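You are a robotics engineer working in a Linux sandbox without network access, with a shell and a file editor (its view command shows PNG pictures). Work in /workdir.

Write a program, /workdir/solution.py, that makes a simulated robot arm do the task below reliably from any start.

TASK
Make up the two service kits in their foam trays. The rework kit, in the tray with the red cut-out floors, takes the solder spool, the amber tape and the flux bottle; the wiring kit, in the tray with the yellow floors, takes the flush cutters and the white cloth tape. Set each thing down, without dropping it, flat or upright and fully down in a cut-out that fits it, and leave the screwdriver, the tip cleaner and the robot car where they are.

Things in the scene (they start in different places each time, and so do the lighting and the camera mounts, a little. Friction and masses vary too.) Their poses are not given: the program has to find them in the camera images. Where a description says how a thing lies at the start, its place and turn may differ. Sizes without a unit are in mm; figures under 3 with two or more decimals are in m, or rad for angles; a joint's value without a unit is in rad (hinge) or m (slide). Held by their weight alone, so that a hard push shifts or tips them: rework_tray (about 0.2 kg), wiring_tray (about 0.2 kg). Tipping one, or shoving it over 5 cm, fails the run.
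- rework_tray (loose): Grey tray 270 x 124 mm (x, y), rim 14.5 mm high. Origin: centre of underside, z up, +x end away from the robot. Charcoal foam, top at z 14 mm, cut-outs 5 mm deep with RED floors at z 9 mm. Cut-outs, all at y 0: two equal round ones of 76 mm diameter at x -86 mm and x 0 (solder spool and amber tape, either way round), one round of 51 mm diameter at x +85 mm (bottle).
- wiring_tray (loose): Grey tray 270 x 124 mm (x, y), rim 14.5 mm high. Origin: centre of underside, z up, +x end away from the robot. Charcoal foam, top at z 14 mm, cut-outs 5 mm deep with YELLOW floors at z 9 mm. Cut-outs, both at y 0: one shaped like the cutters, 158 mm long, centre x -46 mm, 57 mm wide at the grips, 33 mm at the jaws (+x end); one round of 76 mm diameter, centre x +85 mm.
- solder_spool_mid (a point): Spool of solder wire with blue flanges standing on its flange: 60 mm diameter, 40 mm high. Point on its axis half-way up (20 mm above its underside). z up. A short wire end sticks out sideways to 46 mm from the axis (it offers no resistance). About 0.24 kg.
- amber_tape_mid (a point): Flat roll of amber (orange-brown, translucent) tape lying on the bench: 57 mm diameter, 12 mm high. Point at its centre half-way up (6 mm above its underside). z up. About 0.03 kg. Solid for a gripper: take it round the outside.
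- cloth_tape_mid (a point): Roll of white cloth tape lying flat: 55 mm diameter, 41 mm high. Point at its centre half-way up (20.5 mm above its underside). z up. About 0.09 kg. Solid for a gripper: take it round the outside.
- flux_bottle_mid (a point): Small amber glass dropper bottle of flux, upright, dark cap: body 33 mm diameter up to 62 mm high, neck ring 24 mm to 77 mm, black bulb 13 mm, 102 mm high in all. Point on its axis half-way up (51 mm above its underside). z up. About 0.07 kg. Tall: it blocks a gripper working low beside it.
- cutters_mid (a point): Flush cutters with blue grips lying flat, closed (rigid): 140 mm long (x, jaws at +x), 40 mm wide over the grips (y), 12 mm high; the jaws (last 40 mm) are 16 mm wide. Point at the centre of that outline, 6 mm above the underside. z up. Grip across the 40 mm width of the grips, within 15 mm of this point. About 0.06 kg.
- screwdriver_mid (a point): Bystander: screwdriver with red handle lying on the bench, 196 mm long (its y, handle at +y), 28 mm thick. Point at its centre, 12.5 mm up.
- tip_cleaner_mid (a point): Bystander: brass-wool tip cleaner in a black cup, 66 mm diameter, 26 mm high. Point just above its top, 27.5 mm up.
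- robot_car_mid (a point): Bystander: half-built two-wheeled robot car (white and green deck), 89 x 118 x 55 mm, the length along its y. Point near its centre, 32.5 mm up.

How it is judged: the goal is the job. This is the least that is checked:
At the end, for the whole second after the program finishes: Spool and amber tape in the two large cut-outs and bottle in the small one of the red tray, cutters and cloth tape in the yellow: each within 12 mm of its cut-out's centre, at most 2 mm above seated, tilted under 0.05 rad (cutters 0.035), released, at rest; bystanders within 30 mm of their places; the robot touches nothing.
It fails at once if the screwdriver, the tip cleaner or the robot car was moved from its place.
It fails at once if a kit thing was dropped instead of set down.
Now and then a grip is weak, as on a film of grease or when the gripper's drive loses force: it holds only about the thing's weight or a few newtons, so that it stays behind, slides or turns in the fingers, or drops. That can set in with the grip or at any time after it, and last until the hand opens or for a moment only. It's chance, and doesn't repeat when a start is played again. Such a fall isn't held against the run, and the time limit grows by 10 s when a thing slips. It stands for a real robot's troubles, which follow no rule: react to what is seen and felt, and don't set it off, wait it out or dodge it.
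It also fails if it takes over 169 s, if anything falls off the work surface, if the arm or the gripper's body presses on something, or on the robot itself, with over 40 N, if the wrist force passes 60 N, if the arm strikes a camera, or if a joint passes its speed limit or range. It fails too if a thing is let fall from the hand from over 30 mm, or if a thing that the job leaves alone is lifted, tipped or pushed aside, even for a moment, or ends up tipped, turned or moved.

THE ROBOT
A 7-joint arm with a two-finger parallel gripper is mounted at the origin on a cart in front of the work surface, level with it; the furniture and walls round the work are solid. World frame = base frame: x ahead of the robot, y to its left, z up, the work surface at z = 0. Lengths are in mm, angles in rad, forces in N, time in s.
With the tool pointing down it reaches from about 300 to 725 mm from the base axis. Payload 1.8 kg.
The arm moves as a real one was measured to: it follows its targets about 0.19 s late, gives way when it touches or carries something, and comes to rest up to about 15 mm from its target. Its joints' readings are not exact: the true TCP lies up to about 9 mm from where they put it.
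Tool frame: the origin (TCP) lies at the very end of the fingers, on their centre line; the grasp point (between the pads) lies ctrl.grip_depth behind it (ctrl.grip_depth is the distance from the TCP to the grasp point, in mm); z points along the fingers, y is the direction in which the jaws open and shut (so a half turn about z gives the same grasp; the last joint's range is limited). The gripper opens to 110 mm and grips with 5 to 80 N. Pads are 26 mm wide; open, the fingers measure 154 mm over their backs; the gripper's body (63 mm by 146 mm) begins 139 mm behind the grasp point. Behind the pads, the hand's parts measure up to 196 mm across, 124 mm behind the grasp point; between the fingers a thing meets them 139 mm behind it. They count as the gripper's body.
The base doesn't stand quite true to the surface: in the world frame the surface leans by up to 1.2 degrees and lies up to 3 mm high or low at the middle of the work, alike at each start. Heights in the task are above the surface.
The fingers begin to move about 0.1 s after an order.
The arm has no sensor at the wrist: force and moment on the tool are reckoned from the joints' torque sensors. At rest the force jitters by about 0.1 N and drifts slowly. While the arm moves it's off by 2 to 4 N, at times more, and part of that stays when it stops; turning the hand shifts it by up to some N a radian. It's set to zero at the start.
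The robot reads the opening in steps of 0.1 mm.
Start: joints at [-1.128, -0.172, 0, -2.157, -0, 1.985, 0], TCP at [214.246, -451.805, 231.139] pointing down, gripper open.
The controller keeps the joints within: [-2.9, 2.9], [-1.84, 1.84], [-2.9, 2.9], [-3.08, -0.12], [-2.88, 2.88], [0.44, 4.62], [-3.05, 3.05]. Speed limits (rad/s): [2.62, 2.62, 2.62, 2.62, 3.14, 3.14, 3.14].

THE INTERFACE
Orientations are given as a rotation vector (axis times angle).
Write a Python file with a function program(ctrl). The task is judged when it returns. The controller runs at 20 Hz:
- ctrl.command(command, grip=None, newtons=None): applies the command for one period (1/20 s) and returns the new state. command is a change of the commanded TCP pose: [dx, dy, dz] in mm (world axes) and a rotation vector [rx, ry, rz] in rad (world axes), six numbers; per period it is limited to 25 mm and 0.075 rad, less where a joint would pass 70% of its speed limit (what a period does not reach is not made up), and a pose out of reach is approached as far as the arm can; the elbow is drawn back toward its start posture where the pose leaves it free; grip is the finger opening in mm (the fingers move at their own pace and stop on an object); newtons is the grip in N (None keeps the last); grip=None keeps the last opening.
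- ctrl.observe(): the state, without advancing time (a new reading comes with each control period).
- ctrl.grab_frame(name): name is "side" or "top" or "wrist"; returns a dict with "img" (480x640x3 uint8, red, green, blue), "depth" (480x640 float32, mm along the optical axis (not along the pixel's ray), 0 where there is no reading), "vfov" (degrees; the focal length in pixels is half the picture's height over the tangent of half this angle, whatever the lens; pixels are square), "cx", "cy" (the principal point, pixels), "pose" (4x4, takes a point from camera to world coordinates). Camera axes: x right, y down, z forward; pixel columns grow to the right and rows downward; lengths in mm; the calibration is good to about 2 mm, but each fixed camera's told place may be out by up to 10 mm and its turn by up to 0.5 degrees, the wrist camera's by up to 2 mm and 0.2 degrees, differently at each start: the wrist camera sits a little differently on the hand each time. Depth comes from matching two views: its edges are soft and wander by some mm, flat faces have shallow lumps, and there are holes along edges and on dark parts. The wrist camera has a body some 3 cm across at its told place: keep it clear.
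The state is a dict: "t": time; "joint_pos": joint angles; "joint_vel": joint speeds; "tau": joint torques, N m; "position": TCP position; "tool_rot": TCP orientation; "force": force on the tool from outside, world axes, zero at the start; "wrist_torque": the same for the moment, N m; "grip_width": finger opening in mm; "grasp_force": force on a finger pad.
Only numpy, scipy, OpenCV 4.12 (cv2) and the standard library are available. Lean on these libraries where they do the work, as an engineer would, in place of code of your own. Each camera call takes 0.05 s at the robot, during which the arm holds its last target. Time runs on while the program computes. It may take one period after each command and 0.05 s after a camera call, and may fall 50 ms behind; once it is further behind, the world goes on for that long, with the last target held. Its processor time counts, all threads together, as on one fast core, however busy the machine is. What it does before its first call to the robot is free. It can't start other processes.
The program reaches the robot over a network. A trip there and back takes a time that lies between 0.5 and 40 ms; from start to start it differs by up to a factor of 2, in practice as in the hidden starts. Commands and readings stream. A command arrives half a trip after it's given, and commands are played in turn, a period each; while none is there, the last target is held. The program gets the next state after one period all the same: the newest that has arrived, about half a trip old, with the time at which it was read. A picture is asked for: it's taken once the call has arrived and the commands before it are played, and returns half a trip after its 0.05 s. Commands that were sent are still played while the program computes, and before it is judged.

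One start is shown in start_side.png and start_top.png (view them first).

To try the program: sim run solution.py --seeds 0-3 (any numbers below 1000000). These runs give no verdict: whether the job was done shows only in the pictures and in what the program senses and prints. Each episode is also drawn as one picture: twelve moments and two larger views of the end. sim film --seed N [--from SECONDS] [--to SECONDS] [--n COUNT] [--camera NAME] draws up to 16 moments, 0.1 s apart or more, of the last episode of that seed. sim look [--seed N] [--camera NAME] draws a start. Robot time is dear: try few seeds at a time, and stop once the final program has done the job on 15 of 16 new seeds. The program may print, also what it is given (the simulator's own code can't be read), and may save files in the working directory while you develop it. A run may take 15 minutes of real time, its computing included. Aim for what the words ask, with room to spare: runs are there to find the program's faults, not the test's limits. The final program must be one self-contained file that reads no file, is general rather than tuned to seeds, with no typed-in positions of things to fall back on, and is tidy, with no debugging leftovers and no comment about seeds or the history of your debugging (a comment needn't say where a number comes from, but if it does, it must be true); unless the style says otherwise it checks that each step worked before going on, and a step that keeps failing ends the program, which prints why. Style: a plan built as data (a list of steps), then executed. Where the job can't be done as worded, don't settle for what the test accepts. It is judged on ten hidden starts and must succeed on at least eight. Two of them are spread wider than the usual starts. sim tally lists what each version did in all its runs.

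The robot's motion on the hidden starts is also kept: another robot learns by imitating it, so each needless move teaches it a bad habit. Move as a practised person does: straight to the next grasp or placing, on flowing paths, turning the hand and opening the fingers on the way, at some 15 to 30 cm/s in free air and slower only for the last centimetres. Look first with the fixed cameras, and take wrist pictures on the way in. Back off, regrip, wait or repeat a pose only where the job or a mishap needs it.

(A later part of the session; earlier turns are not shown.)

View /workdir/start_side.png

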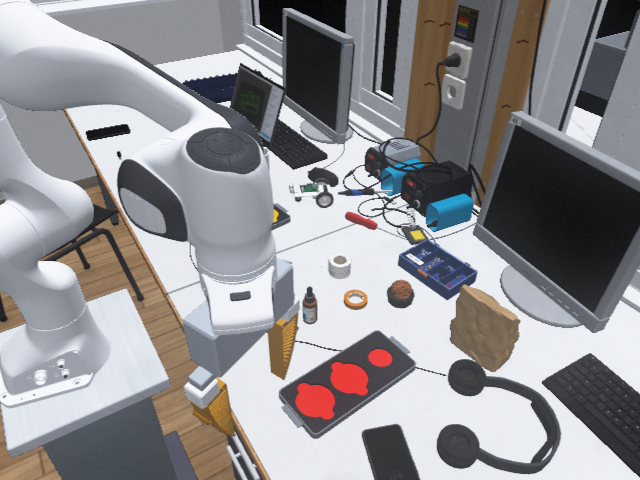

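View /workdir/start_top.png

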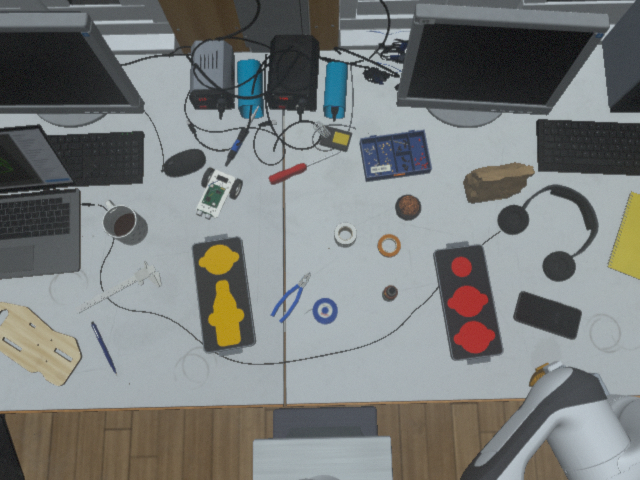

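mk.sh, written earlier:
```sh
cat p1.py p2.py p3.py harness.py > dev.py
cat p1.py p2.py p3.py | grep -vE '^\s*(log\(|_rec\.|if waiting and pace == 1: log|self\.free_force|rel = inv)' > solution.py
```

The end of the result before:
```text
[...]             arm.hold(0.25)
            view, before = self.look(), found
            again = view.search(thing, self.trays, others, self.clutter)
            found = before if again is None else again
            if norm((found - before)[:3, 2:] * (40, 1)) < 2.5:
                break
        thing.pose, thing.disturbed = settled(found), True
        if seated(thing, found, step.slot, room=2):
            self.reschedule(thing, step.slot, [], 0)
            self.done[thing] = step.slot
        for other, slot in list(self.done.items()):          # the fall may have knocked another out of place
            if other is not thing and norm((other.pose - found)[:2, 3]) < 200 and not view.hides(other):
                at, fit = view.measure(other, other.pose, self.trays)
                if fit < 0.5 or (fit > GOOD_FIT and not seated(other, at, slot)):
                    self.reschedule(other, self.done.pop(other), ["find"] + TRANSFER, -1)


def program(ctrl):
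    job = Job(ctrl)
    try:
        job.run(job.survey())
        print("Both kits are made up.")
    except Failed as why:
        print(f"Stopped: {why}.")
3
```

```bash
cd /workdir && sh mk.sh && wc -l solution.py && cat p1.py
```

```bash
cd /workdir && cat p2.py; cat mk.sh
```

```bash
cd /workdir && cat p3.py
```

```text
1340 solution.py
"""Make up the rework kit and the wiring kit in their foam trays.

The top camera gives a map of the bench, from which a list of steps is planned.  Each step is
one flowing move, corrected on the way by wrist pictures and checked before the next begins.
Lengths are in mm.  The "bench frame" has z = 0 on the work surface; a pose is a 4x4 matrix, and
a hand pose is also written as a vector [x, y, z, yaw, pitch, roll], upright when pointing down.
"""
from collections import Counter, deque, namedtuple
from dataclasses import dataclass
from itertools import islice

import cv2
import numpy as np
from numpy.linalg import inv, norm
from scipy.ndimage import map_coordinates
from scipy.optimize import least_squares
from scipy.spatial import cKDTree
from scipy.spatial.transform import Rotation

cv2.setNumThreads(1)

FLOOR, FOAM, RIM = 9.0, 14.0, 14.5      # heights in a tray
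TRAY_HALF = (135.0, 62.0)
TRAY_HANDLE = (148.0, 29.0)
PAD_HALF, FINGER_FRONT, FINGER_LENGTH = 13.0, 11.7, 123.6
REACH = (280.0, 760.0)

GOOD_FIT, FAIR_FIT = 0.85, 0.75          # shares of a thing's outline that the depth bears out

DOWN = np.diag([1.0, -1.0, -1.0, 1.0])


class Failed(Exception):
    """A step did not work; the message says why."""


# ---------------------------------------------------------------- geometry

def pose(x=0.0, y=0.0, z=0.0, yaw=0.0, pitch=0.0, roll=0.0):
    T = np.eye(4)
    T[:3, :3] = Rotation.from_euler("ZYX", [yaw, pitch, roll]).as_matrix()
    T[:3, 3] = x, y, z
    return T


def apply(T, points):
    return points @ T[:3, :3].T.astype(points.dtype) + T[:3, 3].astype(points.dtype)


def wrap(angle):
    return (angle + np.pi) % (2 * np.pi) - np.pi


def heading(T):
    return np.arctan2(T[1, 0], T[0, 0])


def tilt(T):
    return np.arccos(np.clip(T[2, 2], -1.0, 1.0))


def hand_pose(vector):
    return pose(*vector) @ DOWN


def hand_vector(T, near_yaw):
    angles = Rotation.from_matrix((T @ DOWN)[:3, :3]).as_euler("ZYX")
    angles[0] = near_yaw + wrap(angles[0] - near_yaw)
    return np.r_[T[:3, 3], angles]


def box_distance(a, b):
    """Signed distance to a box, given the signed distances to its two pairs of faces."""
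    return np.hypot(np.maximum(a, 0), np.maximum(b, 0)) + np.minimum(np.maximum(a, b), 0)


def grid(half_x, half_y, step):
    """Points (x, y, 0) about the origin, as an array indexed by x and then y."""
    nx, ny = int(half_x / step), int(half_y / step)
    x, y = np.mgrid[-nx:nx + 1, -ny:ny + 1] * float(step)
    return np.stack([x, y, 0 * x], -1)


# ---------------------------------------------------------------- the things and the trays

COLOURS = {  # ranges of hue, saturation and value
    "red": [((0, 110, 60), (6, 255, 255)), ((170, 110, 60), (180, 255, 255))],
    "yellow": [((19, 120, 70), (36, 255, 255))],
    "blue": [((100, 100, 35), (126, 255, 255))],
    "amber": [((8, 100, 60), (21, 255, 255))],
    "white": [((0, 0, 85), (180, 60, 255))],
    "dark": [((0, 0, 0), (180, 255, 125))],
}


class Thing:
    """A kit thing.  Its own frame has the origin in the middle of its underside, z up."""

    def __init__(self, name, colour, mass, width, height, tip_height, grip):
        self.name, self.colour, self.mass, self.width, self.height = name, colour, mass, width, height
        self.tip_height = tip_height     # of the fingertips above its underside when gripped
        self.grip = grip                 # N
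        self.pose = None                 # in the bench frame
        self.disturbed = False           # moved since the top picture, so it may lie any way
        cells = grid(72, 32, 4).reshape(-1, 3)
        cells = np.vstack([cells + (0, 0, z) for z in np.linspace(0, height, int(height / 6) + 1)])
        self.skin = cells[abs(self.distance(cells) + 1.5) < 3]
        self.span = norm(self.skin, axis=1).max()

    def distance(self, points):
        """Signed distance from its surface to points given in its own frame."""
        raise NotImplementedError


class RoundThing(Thing):
    """A stack of rings (inner radius, outer radius, bottom, top)."""
    round, grip_x = True, 0.0

    def __init__(self, name, colour, mass, tip_height, grip, rings):
        self.rings = np.array(rings, float)
        self.radius = self.rings[:, 1].max()
        super().__init__(name, colour, mass, 2 * self.radius, self.rings[:, 3].max(), tip_height, grip)

    def distance(self, points):
        r, z = np.hypot(points[..., :1], points[..., 1:2]), points[..., 2:]
        inner, outer, bottom, top = self.rings.T
        radial = np.maximum(r - outer, np.where(inner > 0, inner - r, -np.inf))
        return box_distance(radial, np.maximum(bottom - z, z - top)).min(-1)


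class Cutters(Thing):
    """Bars (x0, y0, x1, y1, half width, bottom, top), mirrored in y."""
    round, radius = False, 70.0
    grip_x = -11.0                       # where the cut-out has room for the fingers
    BARS = np.array([(-65.5, 12.8, -45, 15.5, 4.5, 0, 12), (-45, 15.5, -4, 14, 4.5, 0, 12),
                     (-4, 14, 25, 5, 4.5, 0, 12), (33, 3, 52, 3, 5, 2.5, 8.5),
                     (52, 3, 65, 0, 4, 2.5, 8.5)])

    def __init__(self):
        super().__init__("cutters", "blue", 0.06, 40.0, 12.0, 3, 20)

    def distance(self, points):
        x0, y0, x1, y1, half, bottom, top = self.BARS.T
        x, y, z = points[..., :1] - x0, abs(points[..., 1:2]) - y0, points[..., 2:]
        dx, dy = x1 - x0, y1 - y0
        along = np.clip((x * dx + y * dy) / (dx * dx + dy * dy), 0, 1)
        lateral = np.hypot(x - along * dx, y - along * dy) - half
        return box_distance(lateral, np.maximum(bottom - z, z - top)).min(-1)


class Tray:
    """A foam tray, known by the outline of its cut-out floors: discs (x, y, radius), polygons."""
    SCALE, HALF = 2, (190, 120)          # pixels per mm and extent of the outline's distance map

    def __init__(self, name, colour, discs, polygons=()):
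        self.name, self.colour, self.pose = name, colour, None
        floors = np.zeros([2 * self.SCALE * h + 1 for h in self.HALF], np.uint8)
        for x, y, radius in discs:
            cv2.circle(floors, self.pixels([x, y])[::-1].round().astype(int).tolist(),
                       round(radius * self.SCALE), 1, -1)
        for corners in polygons:
            cv2.fillPoly(floors, [self.pixels(corners)[:, ::-1].round().astype(np.int32)], 1)
        outside, inside = (cv2.distanceTransform(m, cv2.DIST_L2, 0) for m in (1 - floors, floors))
        self.field = cv2.GaussianBlur(outside - inside, (5, 5), 0) / self.SCALE
        cells = grid(TRAY_HANDLE[0], TRAY_HALF[1], 6.1).reshape(-1, 3)
        self.skin = cells[self.covers(cells, 0)] + (0, 0, RIM)

    def pixels(self, xy):
        return (np.asarray(xy) + self.HALF) * self.SCALE

    def distance(self, points):
        """Signed distance from the floors' outline to points given in the tray's frame."""
        return map_coordinates(self.field, np.moveaxis(self.pixels(points[..., :2]), -1, 0),
                               order=1, mode="nearest", output=float)

    @staticmethod
    def covers(points, margin):
        x, y = abs(points[..., 0]) - margin, abs(points[..., 1]) - margin
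        return ((x < TRAY_HALF[0]) & (y < TRAY_HALF[1])) | ((x < TRAY_HANDLE[0]) & (y < TRAY_HANDLE[1]))


@dataclass
class Slot:
    tray: Tray
    x: float

    @property
    def pose(self):
        return self.tray.pose @ pose(self.x, 0, FLOOR)


def large_cut_out(x):
    return [(x, 0, 38), (x, 36.5, 14), (x, -36.5, 14)]


def make_kits():
    """The things, the trays, and the ways of giving each thing a cut-out."""
    spool = RoundThing("solder spool", "blue", 0.24, 9, 40, [(0, 30, 0, 3), (0, 26, 0, 40), (0, 30, 37, 40)])
    amber = RoundThing("amber tape", "amber", 0.03, 3.5, 25, [(18, 28.5, 0, 12)])
    cloth = RoundThing("cloth tape", "white", 0.09, 9, 40, [(15.5, 27.5, 0, 41)])
    bottle = RoundThing("flux bottle", "dark", 0.07, 14, 35, [(0, 16.5, 0, 61), (0, 11.5, 0, 77), (0, 6.5, 0, 101)])
    cutters = Cutters()
    side = [(-125, 18), (-122, 25), (-115, 28.5), (-25, 28.5), (2, 16.5), (22, 16.5), (30, 13), (33, 6)]
    rework = Tray("rework tray", "red", large_cut_out(-86) + large_cut_out(0) + [(85, 0, 25.5)])
    wiring = Tray("wiring tray", "yellow", large_cut_out(85) + [(-57.5, 28, 16), (-57.5, -28, 16)],
                  [side + [(x, -y) for x, y in side[::-1]]])
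    layouts = [{spool: Slot(rework, a), amber: Slot(rework, b), bottle: Slot(rework, 85),
                cutters: Slot(wiring, -46), cloth: Slot(wiring, 85)} for a, b in ((-86, 0), (0, -86))]
    return [spool, amber, cloth, bottle, cutters], [rework, wiring], layouts


# ---------------------------------------------------------------- pictures

def focal_length(frame):
    return len(frame["depth"]) / 2 / np.tan(np.radians(frame["vfov"]) / 2)


def depth_points(frame, stride):
    """Every stride-th pixel as a point in the camera's frame."""
    depth = frame["depth"][::stride, ::stride]
    v, u = np.indices(depth.shape, np.float32) * stride
    scale = depth / focal_length(frame)
    return np.stack([(u - frame["cx"]) * scale, (v - frame["cy"]) * scale, depth], -1).astype(np.float32)


class View:
    """A camera frame, with its depth turned into points in the bench frame.

    `bench` takes the bench frame to the robot's.  It is levelled afresh on the surface in the
    picture, since the told camera poses are out by amounts that change with the arm's posture.
    """

    def __init__(self, frame, bench, stride, noise):
        self.hsv = cv2.cvtColor(frame["img"], cv2.COLOR_RGB2HSV)
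        self.focal, self.centre = focal_length(frame), np.array([frame["cx"], frame["cy"]])
        self.stride = stride
        self.valid = frame["depth"][::stride, ::stride] > 0
        self.local = depth_points(frame, stride)
        self.bench = bench @ self.level(inv(bench) @ frame["pose"], noise)
        self.camera = inv(self.bench) @ frame["pose"]
        self.points = apply(self.camera, self.local)

    def level(self, camera, noise):
        """The pose of the pale work surface in the frame in which `camera` is given."""
        skip = 6 // self.stride
        usable = (self.valid & self.coloured("white"))[::skip, ::skip]
        p = apply(camera, self.local[::skip, ::skip][usable].astype(float))
        p = p[(abs(p[:, 2]) < 45) & (p[:, 0] > REACH[0]) & (norm(p[:, :2], axis=1) < REACH[1] + 100)]
        if len(p) < 100:
            return np.eye(4)
        x, y = camera[:2, 3]
        A = np.c_[p[:, :2] - (x, y), np.ones(len(p))]
        plane = np.array([0, 0, np.median(p[:, 2])])
        for band in (20, 10, 5 * noise, 3 * noise, 2.5 * noise):
            near = abs(p[:, 2] - A @ plane) < band
            plane = np.linalg.lstsq(A[near], p[near, 2], rcond=None)[0]
        return pose(x, y, plane[2], 0, -np.arctan(plane[0]), np.arctan(plane[1])) @ pose(-x, -y)

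    def mask(self, colour):
        return np.any([cv2.inRange(self.hsv, *limits) for limits in COLOURS[colour]], axis=0)

    def coloured(self, colour):
        """Which of the depth points have this colour."""
        return self.mask(colour)[::self.stride, ::self.stride]

    def project(self, points):
        local = apply(inv(self.camera), points)
        return local[..., :2] / local[..., 2:] * self.focal + self.centre

    def lift(self, pixels, height):
        """Where the pixels' rays meet the level plane at this height."""
        rays = np.c_[(pixels - self.centre) / self.focal, np.ones(len(pixels))] @ self.camera[:3, :3].T
        return self.camera[:3, 3] + rays * (height - self.camera[2, 3]) / rays[:, 2:]

    def fit_tray(self, tray, guess, hidden=None):
        """The tray's pose from the edges of its coloured floors, or None if too little is seen."""
        floors = self.mask(tray.colour).astype(np.uint8)
        edge = cv2.morphologyEx(floors, cv2.MORPH_GRADIENT, np.ones((3, 3), np.uint8)) > 0
        v, u = np.nonzero(edge)
        keep = slice(None) if hidden is None else ~hidden[v // self.stride, u // self.stride]
        p = apply(inv(guess), self.lift(np.c_[u, v][keep], (FLOOR + FOAM) / 2))
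        p = p[Tray.covers(p, 15)]
        p = p[::len(p) // 500 + 1]
        if len(p) < 80:
            return None
        x = np.zeros(3)

        def residual(x):
            c, s = np.cos(x[2] / 100), np.sin(x[2] / 100)
            return tray.distance((p[:, :2] - x[:2]) @ np.array([[c, -s], [s, c]]))

        for scale in (10.0, 1.5):
            x = least_squares(residual, x + 0.01, loss="cauchy", f_scale=scale, diff_step=1e-3,
                              xtol=1e-3, ftol=1e-4, max_nfev=15).x
        if np.mean(abs(residual(x)) < 3) < 0.65:
            return None
        return guess @ pose(x[0], x[1], 0, x[2] / 100)


class TopView(View):
    """The overhead picture, searched by matching each thing's footprint to a map of its colour."""
    CELL = 3.0

    def __init__(self, frame):
        super().__init__(frame, np.eye(4), 1, 3.0)
        self.cells = grid(330, 720, self.CELL) + (530, 0, 0)
        holes = (~self.valid).astype(np.uint8)
        height = np.clip(self.points[..., 2] + 20, 0, 255).astype(np.uint8)
        height = np.where(holes, cv2.dilate(height * (1 - holes), np.ones((5, 5), np.uint8)), height)
        self.height = cv2.medianBlur(height, 3).astype(np.float32) - 20
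        radius = norm(self.cells[..., :2], axis=-1)
        self.allowed = (radius > REACH[0]) & (radius < REACH[1]) & (self.cells[..., 0] > 220)

    def match(self, evidence, height, footprint, size, yaws):
        """The best pose for a footprint (a test on points in its own frame) and its score, to 1."""
        pixels = self.project(self.cells + (0, 0, height)).astype(np.float32)
        seen = cv2.remap(evidence.astype(np.float32), pixels, None, cv2.INTER_LINEAR)
        patch = grid(size, size, self.CELL)
        x, y, w, h = cv2.boundingRect(((seen > 0.5) & self.allowed).astype(np.uint8))
        area = np.s_[max(y - 10, 0):y + h + 10, max(x - 10, 0):x + w + 10]
        seen, cells, allowed = seen[area], self.cells[area], self.allowed[area]
        best = (-np.inf, None)
        for yaw in yaws:
            shape = footprint(apply(pose(yaw=-yaw), patch)).astype(np.float32)
            halo = cv2.dilate(shape, np.ones((9, 9), np.uint8)) - shape
            score = cv2.filter2D(seen, -1, (shape - 0.7 * halo) / shape.sum(),
                                 borderType=cv2.BORDER_CONSTANT) * allowed
            cell = np.unravel_index(score.argmax(), score.shape)
            if score[cell] > best[0]:
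                best = (score[cell], pose(*cells[cell], yaw))
        return best

    def find_tray(self, tray):
        score, guess = self.match(self.mask(tray.colour), FLOOR, lambda p: tray.distance(p) < 0,
                                  140, np.radians(np.arange(-60, 61, 10)))
        found = self.fit_tray(tray, guess) if score > 0.4 else None
        if found is None:
            raise Failed(f"the {tray.name} is not to be seen")
        self.allowed &= ~Tray.covers(apply(inv(found), self.cells), 5)
        return found

    def find_thing(self, thing):
        level = min(thing.height, 58.0)          # the bottle is found by its shoulder
        low, high = (-20, 22) if level < 20 else (0.45 * level, thing.height + 15)
        evidence = self.mask(thing.colour) & (self.height > low) & (self.height < high)
        if level > 20:                           # must stand alone, unlike a part of a larger thing
            evidence = np.maximum(evidence, 0.45 * (self.height > low))
        score, found = self.match(evidence, level, lambda p: thing.distance(p + (0, 0, level - 2)) < 1,
                                  thing.radius + 15, [0] if thing.round else np.radians(np.arange(0, 360, 10)))
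        if score < 0.2:
            raise Failed(f"the {thing.name} is not to be seen")
        return found

    def clutter(self, known):
        """Points on whatever stands on the bench besides the known things, the trays and the arm."""
        solid = cv2.erode(self.height, np.ones((2, 2), np.uint8))
        height = np.where(self.mask("dark"), cv2.dilate(solid, np.ones((13, 13), np.uint8)), solid)[::2, ::2]
        v, u = np.nonzero((height > 12) & (height < 200))       # dark parts drop out of the depth
        p = self.lift(2.0 * np.c_[u, v], height[v, u, None].astype(float))
        score, handle = self.match(self.mask("red"), 20, lambda q: (abs(q[..., :2]) < (48, 10)).all(-1),
                                   60, np.radians(np.arange(0, 180, 6)))
        if score > 0.4:                                         # so does the screwdriver's thin shaft
            p = np.vstack([p, apply(handle, grid(150, 6, 6).reshape(-1, 3) + (0, 0, 20))])
        p = p[(p[:, 0] > REACH[0] + 20) & (norm(p[:, :2], axis=1) < REACH[1] + 160)]
        for item in known:
            q = apply(inv(item.pose), p)
            if isinstance(item, Tray):
                p = p[~Tray.covers(q, 12)]
            else:
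                p = p[item.distance(q * (1, 1, 0) + (0, 0, 5)) > 18]
        return p


def finger_offset(frame, mount, opening):
    """How far the open fingers appear from where they are, which is the error in the camera's told place."""
    x, y, z = apply(mount, depth_points(frame, 2)[frame["depth"][::2, ::2] > 0]).T
    inner = (abs(x) < 7) & (z > -110) & (z < -30) & (abs(abs(y) - opening / 2) < 6)
    dy = (np.median(y[inner & (y > 0)]) + np.median(y[inner & (y < 0)])) / 2
    into = abs(y - dy) - opening / 2
    front = (into > 8) & (into < 25) & (z > -112) & (z < -60) & (x > 3) & (x < 22)
    root = (abs(x) < 7) & (into > 3) & (into < 9) & (z < -112) & (z > -135)
    offset = np.array([np.median(x[front]) - FINGER_FRONT, dy, np.median(z[root]) + FINGER_LENGTH])
    return np.clip(np.nan_to_num(offset), -3, 3)


class WristView(View):
    """A picture from the hand, in which a thing is measured by fitting its shape to the depth."""

    def __init__(self, frame, bench, mount, least_opening, most_opening):
        super().__init__(frame, bench, 2, 0.9)
        self.hand = self.camera @ inv(mount)
        x, y, z = np.moveaxis(apply(mount, self.local), -1, 0)
        fingers = (abs(x) < PAD_HALF + 3) & (abs(y) > least_opening / 2 - 1.5) & (z < 3)
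        fingers &= abs(y) < most_opening / 2 + 8 - 0.6 * z
        own = (self.valid & (fingers | (z < -115))).astype(np.uint8)
        own = cv2.morphologyEx(own, cv2.MORPH_OPEN, np.ones((2, 2), np.uint8))
        self.own = cv2.dilate(own, np.ones((3, 3), np.uint8)) > 0
        self.raised = self.valid & ~self.own & (self.points[..., 2] > 3.5)

    def find_tray(self, tray):
        hidden = (self.own | (self.valid & (self.points[..., 2] > FOAM + 4))).astype(np.uint8)
        hidden = cv2.morphologyEx(hidden, cv2.MORPH_OPEN, np.ones((2, 2), np.uint8))
        return self.fit_tray(tray, tray.pose, cv2.dilate(hidden, np.ones((7, 7), np.uint8)) > 0)

    def loose_points(self, trays, around, radius, among=True):
        """Points near `around` that are on neither the bench, a tray nor the hand."""
        p = self.points[self.raised & among]
        p = p[norm(p[:, :2] - around[:2].astype(np.float32), axis=1) < radius].astype(float)
        for tray in trays:
            p = p[(p[:, 2] > RIM + 2.5) | ~Tray.covers(apply(inv(tray.pose), p), 7)]
        return p

    def centre_on(self, thing, guess, trays):
        """Slide the guess over the bench to where the thing's top is seen."""
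        top = thing.skin[thing.skin[:, 2] > thing.height - 3]
        middle = apply(guess, top.mean(0))
        p = self.loose_points(trays, middle, thing.radius + 50, self.coloured(thing.colour))
        p = p[abs(p[:, 2] - middle[2]) < 3 + 0.12 * thing.height]
        centre = middle[:2]
        for reach in (30, 15, 8):
            near = norm(p[:, :2] - centre, axis=1) < thing.radius + reach
            if near.sum() < 8:
                return guess
            centre = p[near, :2].mean(0)
        return pose(*(centre - middle[:2])) @ guess

    def measure(self, thing, guess, trays, reach=12.0):
        return self.fit_thing(thing, guess, self.loose_points(trays, guess[:3, 3], thing.span + reach), reach)

    def best_fit(self, thing, guesses, points):
        """Fit from the guesses closest to the points; a fit must also explain most of them."""
        few = points[::len(points) // 200 + 1]

        def gaps(T):
            return abs(thing.distance(apply(inv(T), few)))

        best = (guesses[0], 0.0)
        for guess in sorted(guesses, key=lambda T: np.minimum(gaps(T), 10).sum())[:10]:
            found, fit = self.fit_thing(thing, guess, points)
            best = max(best, (found, fit * min(1.0, np.mean(gaps(found) < 4) / 0.7)), key=lambda f: f[1])
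            if best[1] > 0.93:
                break
        return best

    def search(self, thing, trays, others, clutter):
        """The thing's pose, however it lies, among the points that nothing else explains; or None."""
        depth, square = self.local[..., 2].copy(), np.ones((3, 3), np.uint8)
        step = cv2.dilate(depth, square) - cv2.erode(np.where(self.valid, depth, np.float32(1e4)), square)
        p = self.loose_points(trays, self.hand[:3, 3], 600, step < 16)       # depth is smeared across big steps
        p = p[(p[:, 2] < 130) & (p[:, 0] > 200) & (norm(p[:, :2], axis=1) < REACH[1] + 40)]
        p = p[cKDTree(clutter[:, :2]).query(p[:, :2], distance_upper_bound=6)[0] > 6]
        for other in others:
            p = p[other.distance(apply(inv(other.pose), p)) > 7]
        if len(p) < 30:
            return None
        cells = ((p[:, :2] - p[:, :2].min(0)) / 3).astype(int)
        occupied = np.zeros(cells.max(0) + 1, np.uint8)
        occupied[tuple(cells.T)] = 1
        labels = cv2.connectedComponents(cv2.dilate(occupied, np.ones((2, 2), np.uint8)))[1][tuple(cells.T)]
        u, v = self.project(p).round().astype(int).T
        votes = np.bincount(labels, self.mask(thing.colour)[v, u])
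        for label in np.argsort(-votes)[:4]:
            heap = p[labels == label]
            if votes[label] < max(20, 0.1 * len(heap)):
                continue
            top = np.percentile(heap[:, 2], 97 if thing.height > 20 else 75)
            guesses = []
            for yaw in np.radians(np.arange(0, 360, 20)):
                for pitch in (0.1, 0.35, 1.2, np.pi / 2) if thing.round else (-0.15, 0, 0.15):
                    skin = apply(pose(0, 0, 0, yaw, pitch), thing.skin)
                    guesses.append(pose(*np.median(heap[:, :2], 0) - skin[:, :2].mean(0),
                                        top - skin[:, 2].max(), yaw, pitch))
            found, fit = self.best_fit(thing, guesses, heap)
            log("search", len(heap), votes[label], found[:3, 3], tilt(found), fit)
            if fit > GOOD_FIT and apply(found, thing.skin)[:, 2].min() > -5:
                return found
        return None

    def hides(self, thing):
        """Whether much of the thing's place is behind the hand or out of the picture."""
        return len(self.sample(apply(thing.pose, thing.skin))) < 0.7 * len(thing.skin)

    def sample(self, points):
        """What is seen in the direction of each point, where that is not the hand."""
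        u, v = (self.project(points) / self.stride).round().astype(int).T
        inside = (u >= 0) & (u < self.own.shape[1]) & (v >= 0) & (v < self.own.shape[0])
        u, v = u[inside], v[inside]
        return self.points[v, u][self.valid[v, u] & ~self.own[v, u]].astype(float)

    def fit_thing(self, thing, guess, points, reach=12.0):
        """The pose near `guess` that puts the thing's surface on the points, and how well, to 1."""
        p = apply(inv(guess), points)
        p = p[thing.distance(p) < reach]
        p = p[::len(p) // 350 + 1]
        if len(p) < 30:
            return guess, 0.0
        middle = np.array([0, 0, thing.height / 2])

        def motion(x):
            T = np.eye(4)
            T[:3, :3] = cv2.Rodrigues(np.r_[x[3:], 0.0][:3] / 40)[0]
            T[:3, 3] = x[:3] + middle - T[:3, :3] @ middle
            return T

        def residual(x):
            return thing.distance(apply(motion(x), p))

        def jacobian(x):
            here = residual(x)
            return np.transpose([(residual(x + step) - here) / 0.2 for step in 0.2 * np.eye(len(x))])

        x = np.zeros(5 if thing.round else 6)
        for scale in (reach / 3, 1.0):
            x = least_squares(residual, x, jacobian, loss="cauchy", f_scale=scale,
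                              xtol=3e-3, ftol=2e-3, max_nfev=10).x
        found = guess @ inv(motion(x))
        if thing.round:                          # the rim of a flat top is a sharper cue than the sides
            p = apply(inv(found), points)
            face = p[(abs(p[:, 2] - thing.height) < 2) & (norm(p[:, :2], axis=1) < thing.radius + 5), :2]
            if len(face) > 100:
                centre, radius = cv2.minEnclosingCircle(face.astype(np.float32))
                if abs(radius - thing.radius) < 2:
                    found = found @ pose(*centre)
        return found, self.support(thing, found)

    def support(self, thing, at):
        """The share of the thing's unhidden outline, at this pose, where its surface is indeed seen."""
        inner = apply(at, thing.skin[thing.distance(thing.skin) < -1])
        seen = self.sample(inner)
        if len(seen) < 0.35 * len(inner):
            return 0.0
        return np.mean(abs(thing.distance(apply(inv(at), seen))) < 2.5)
```

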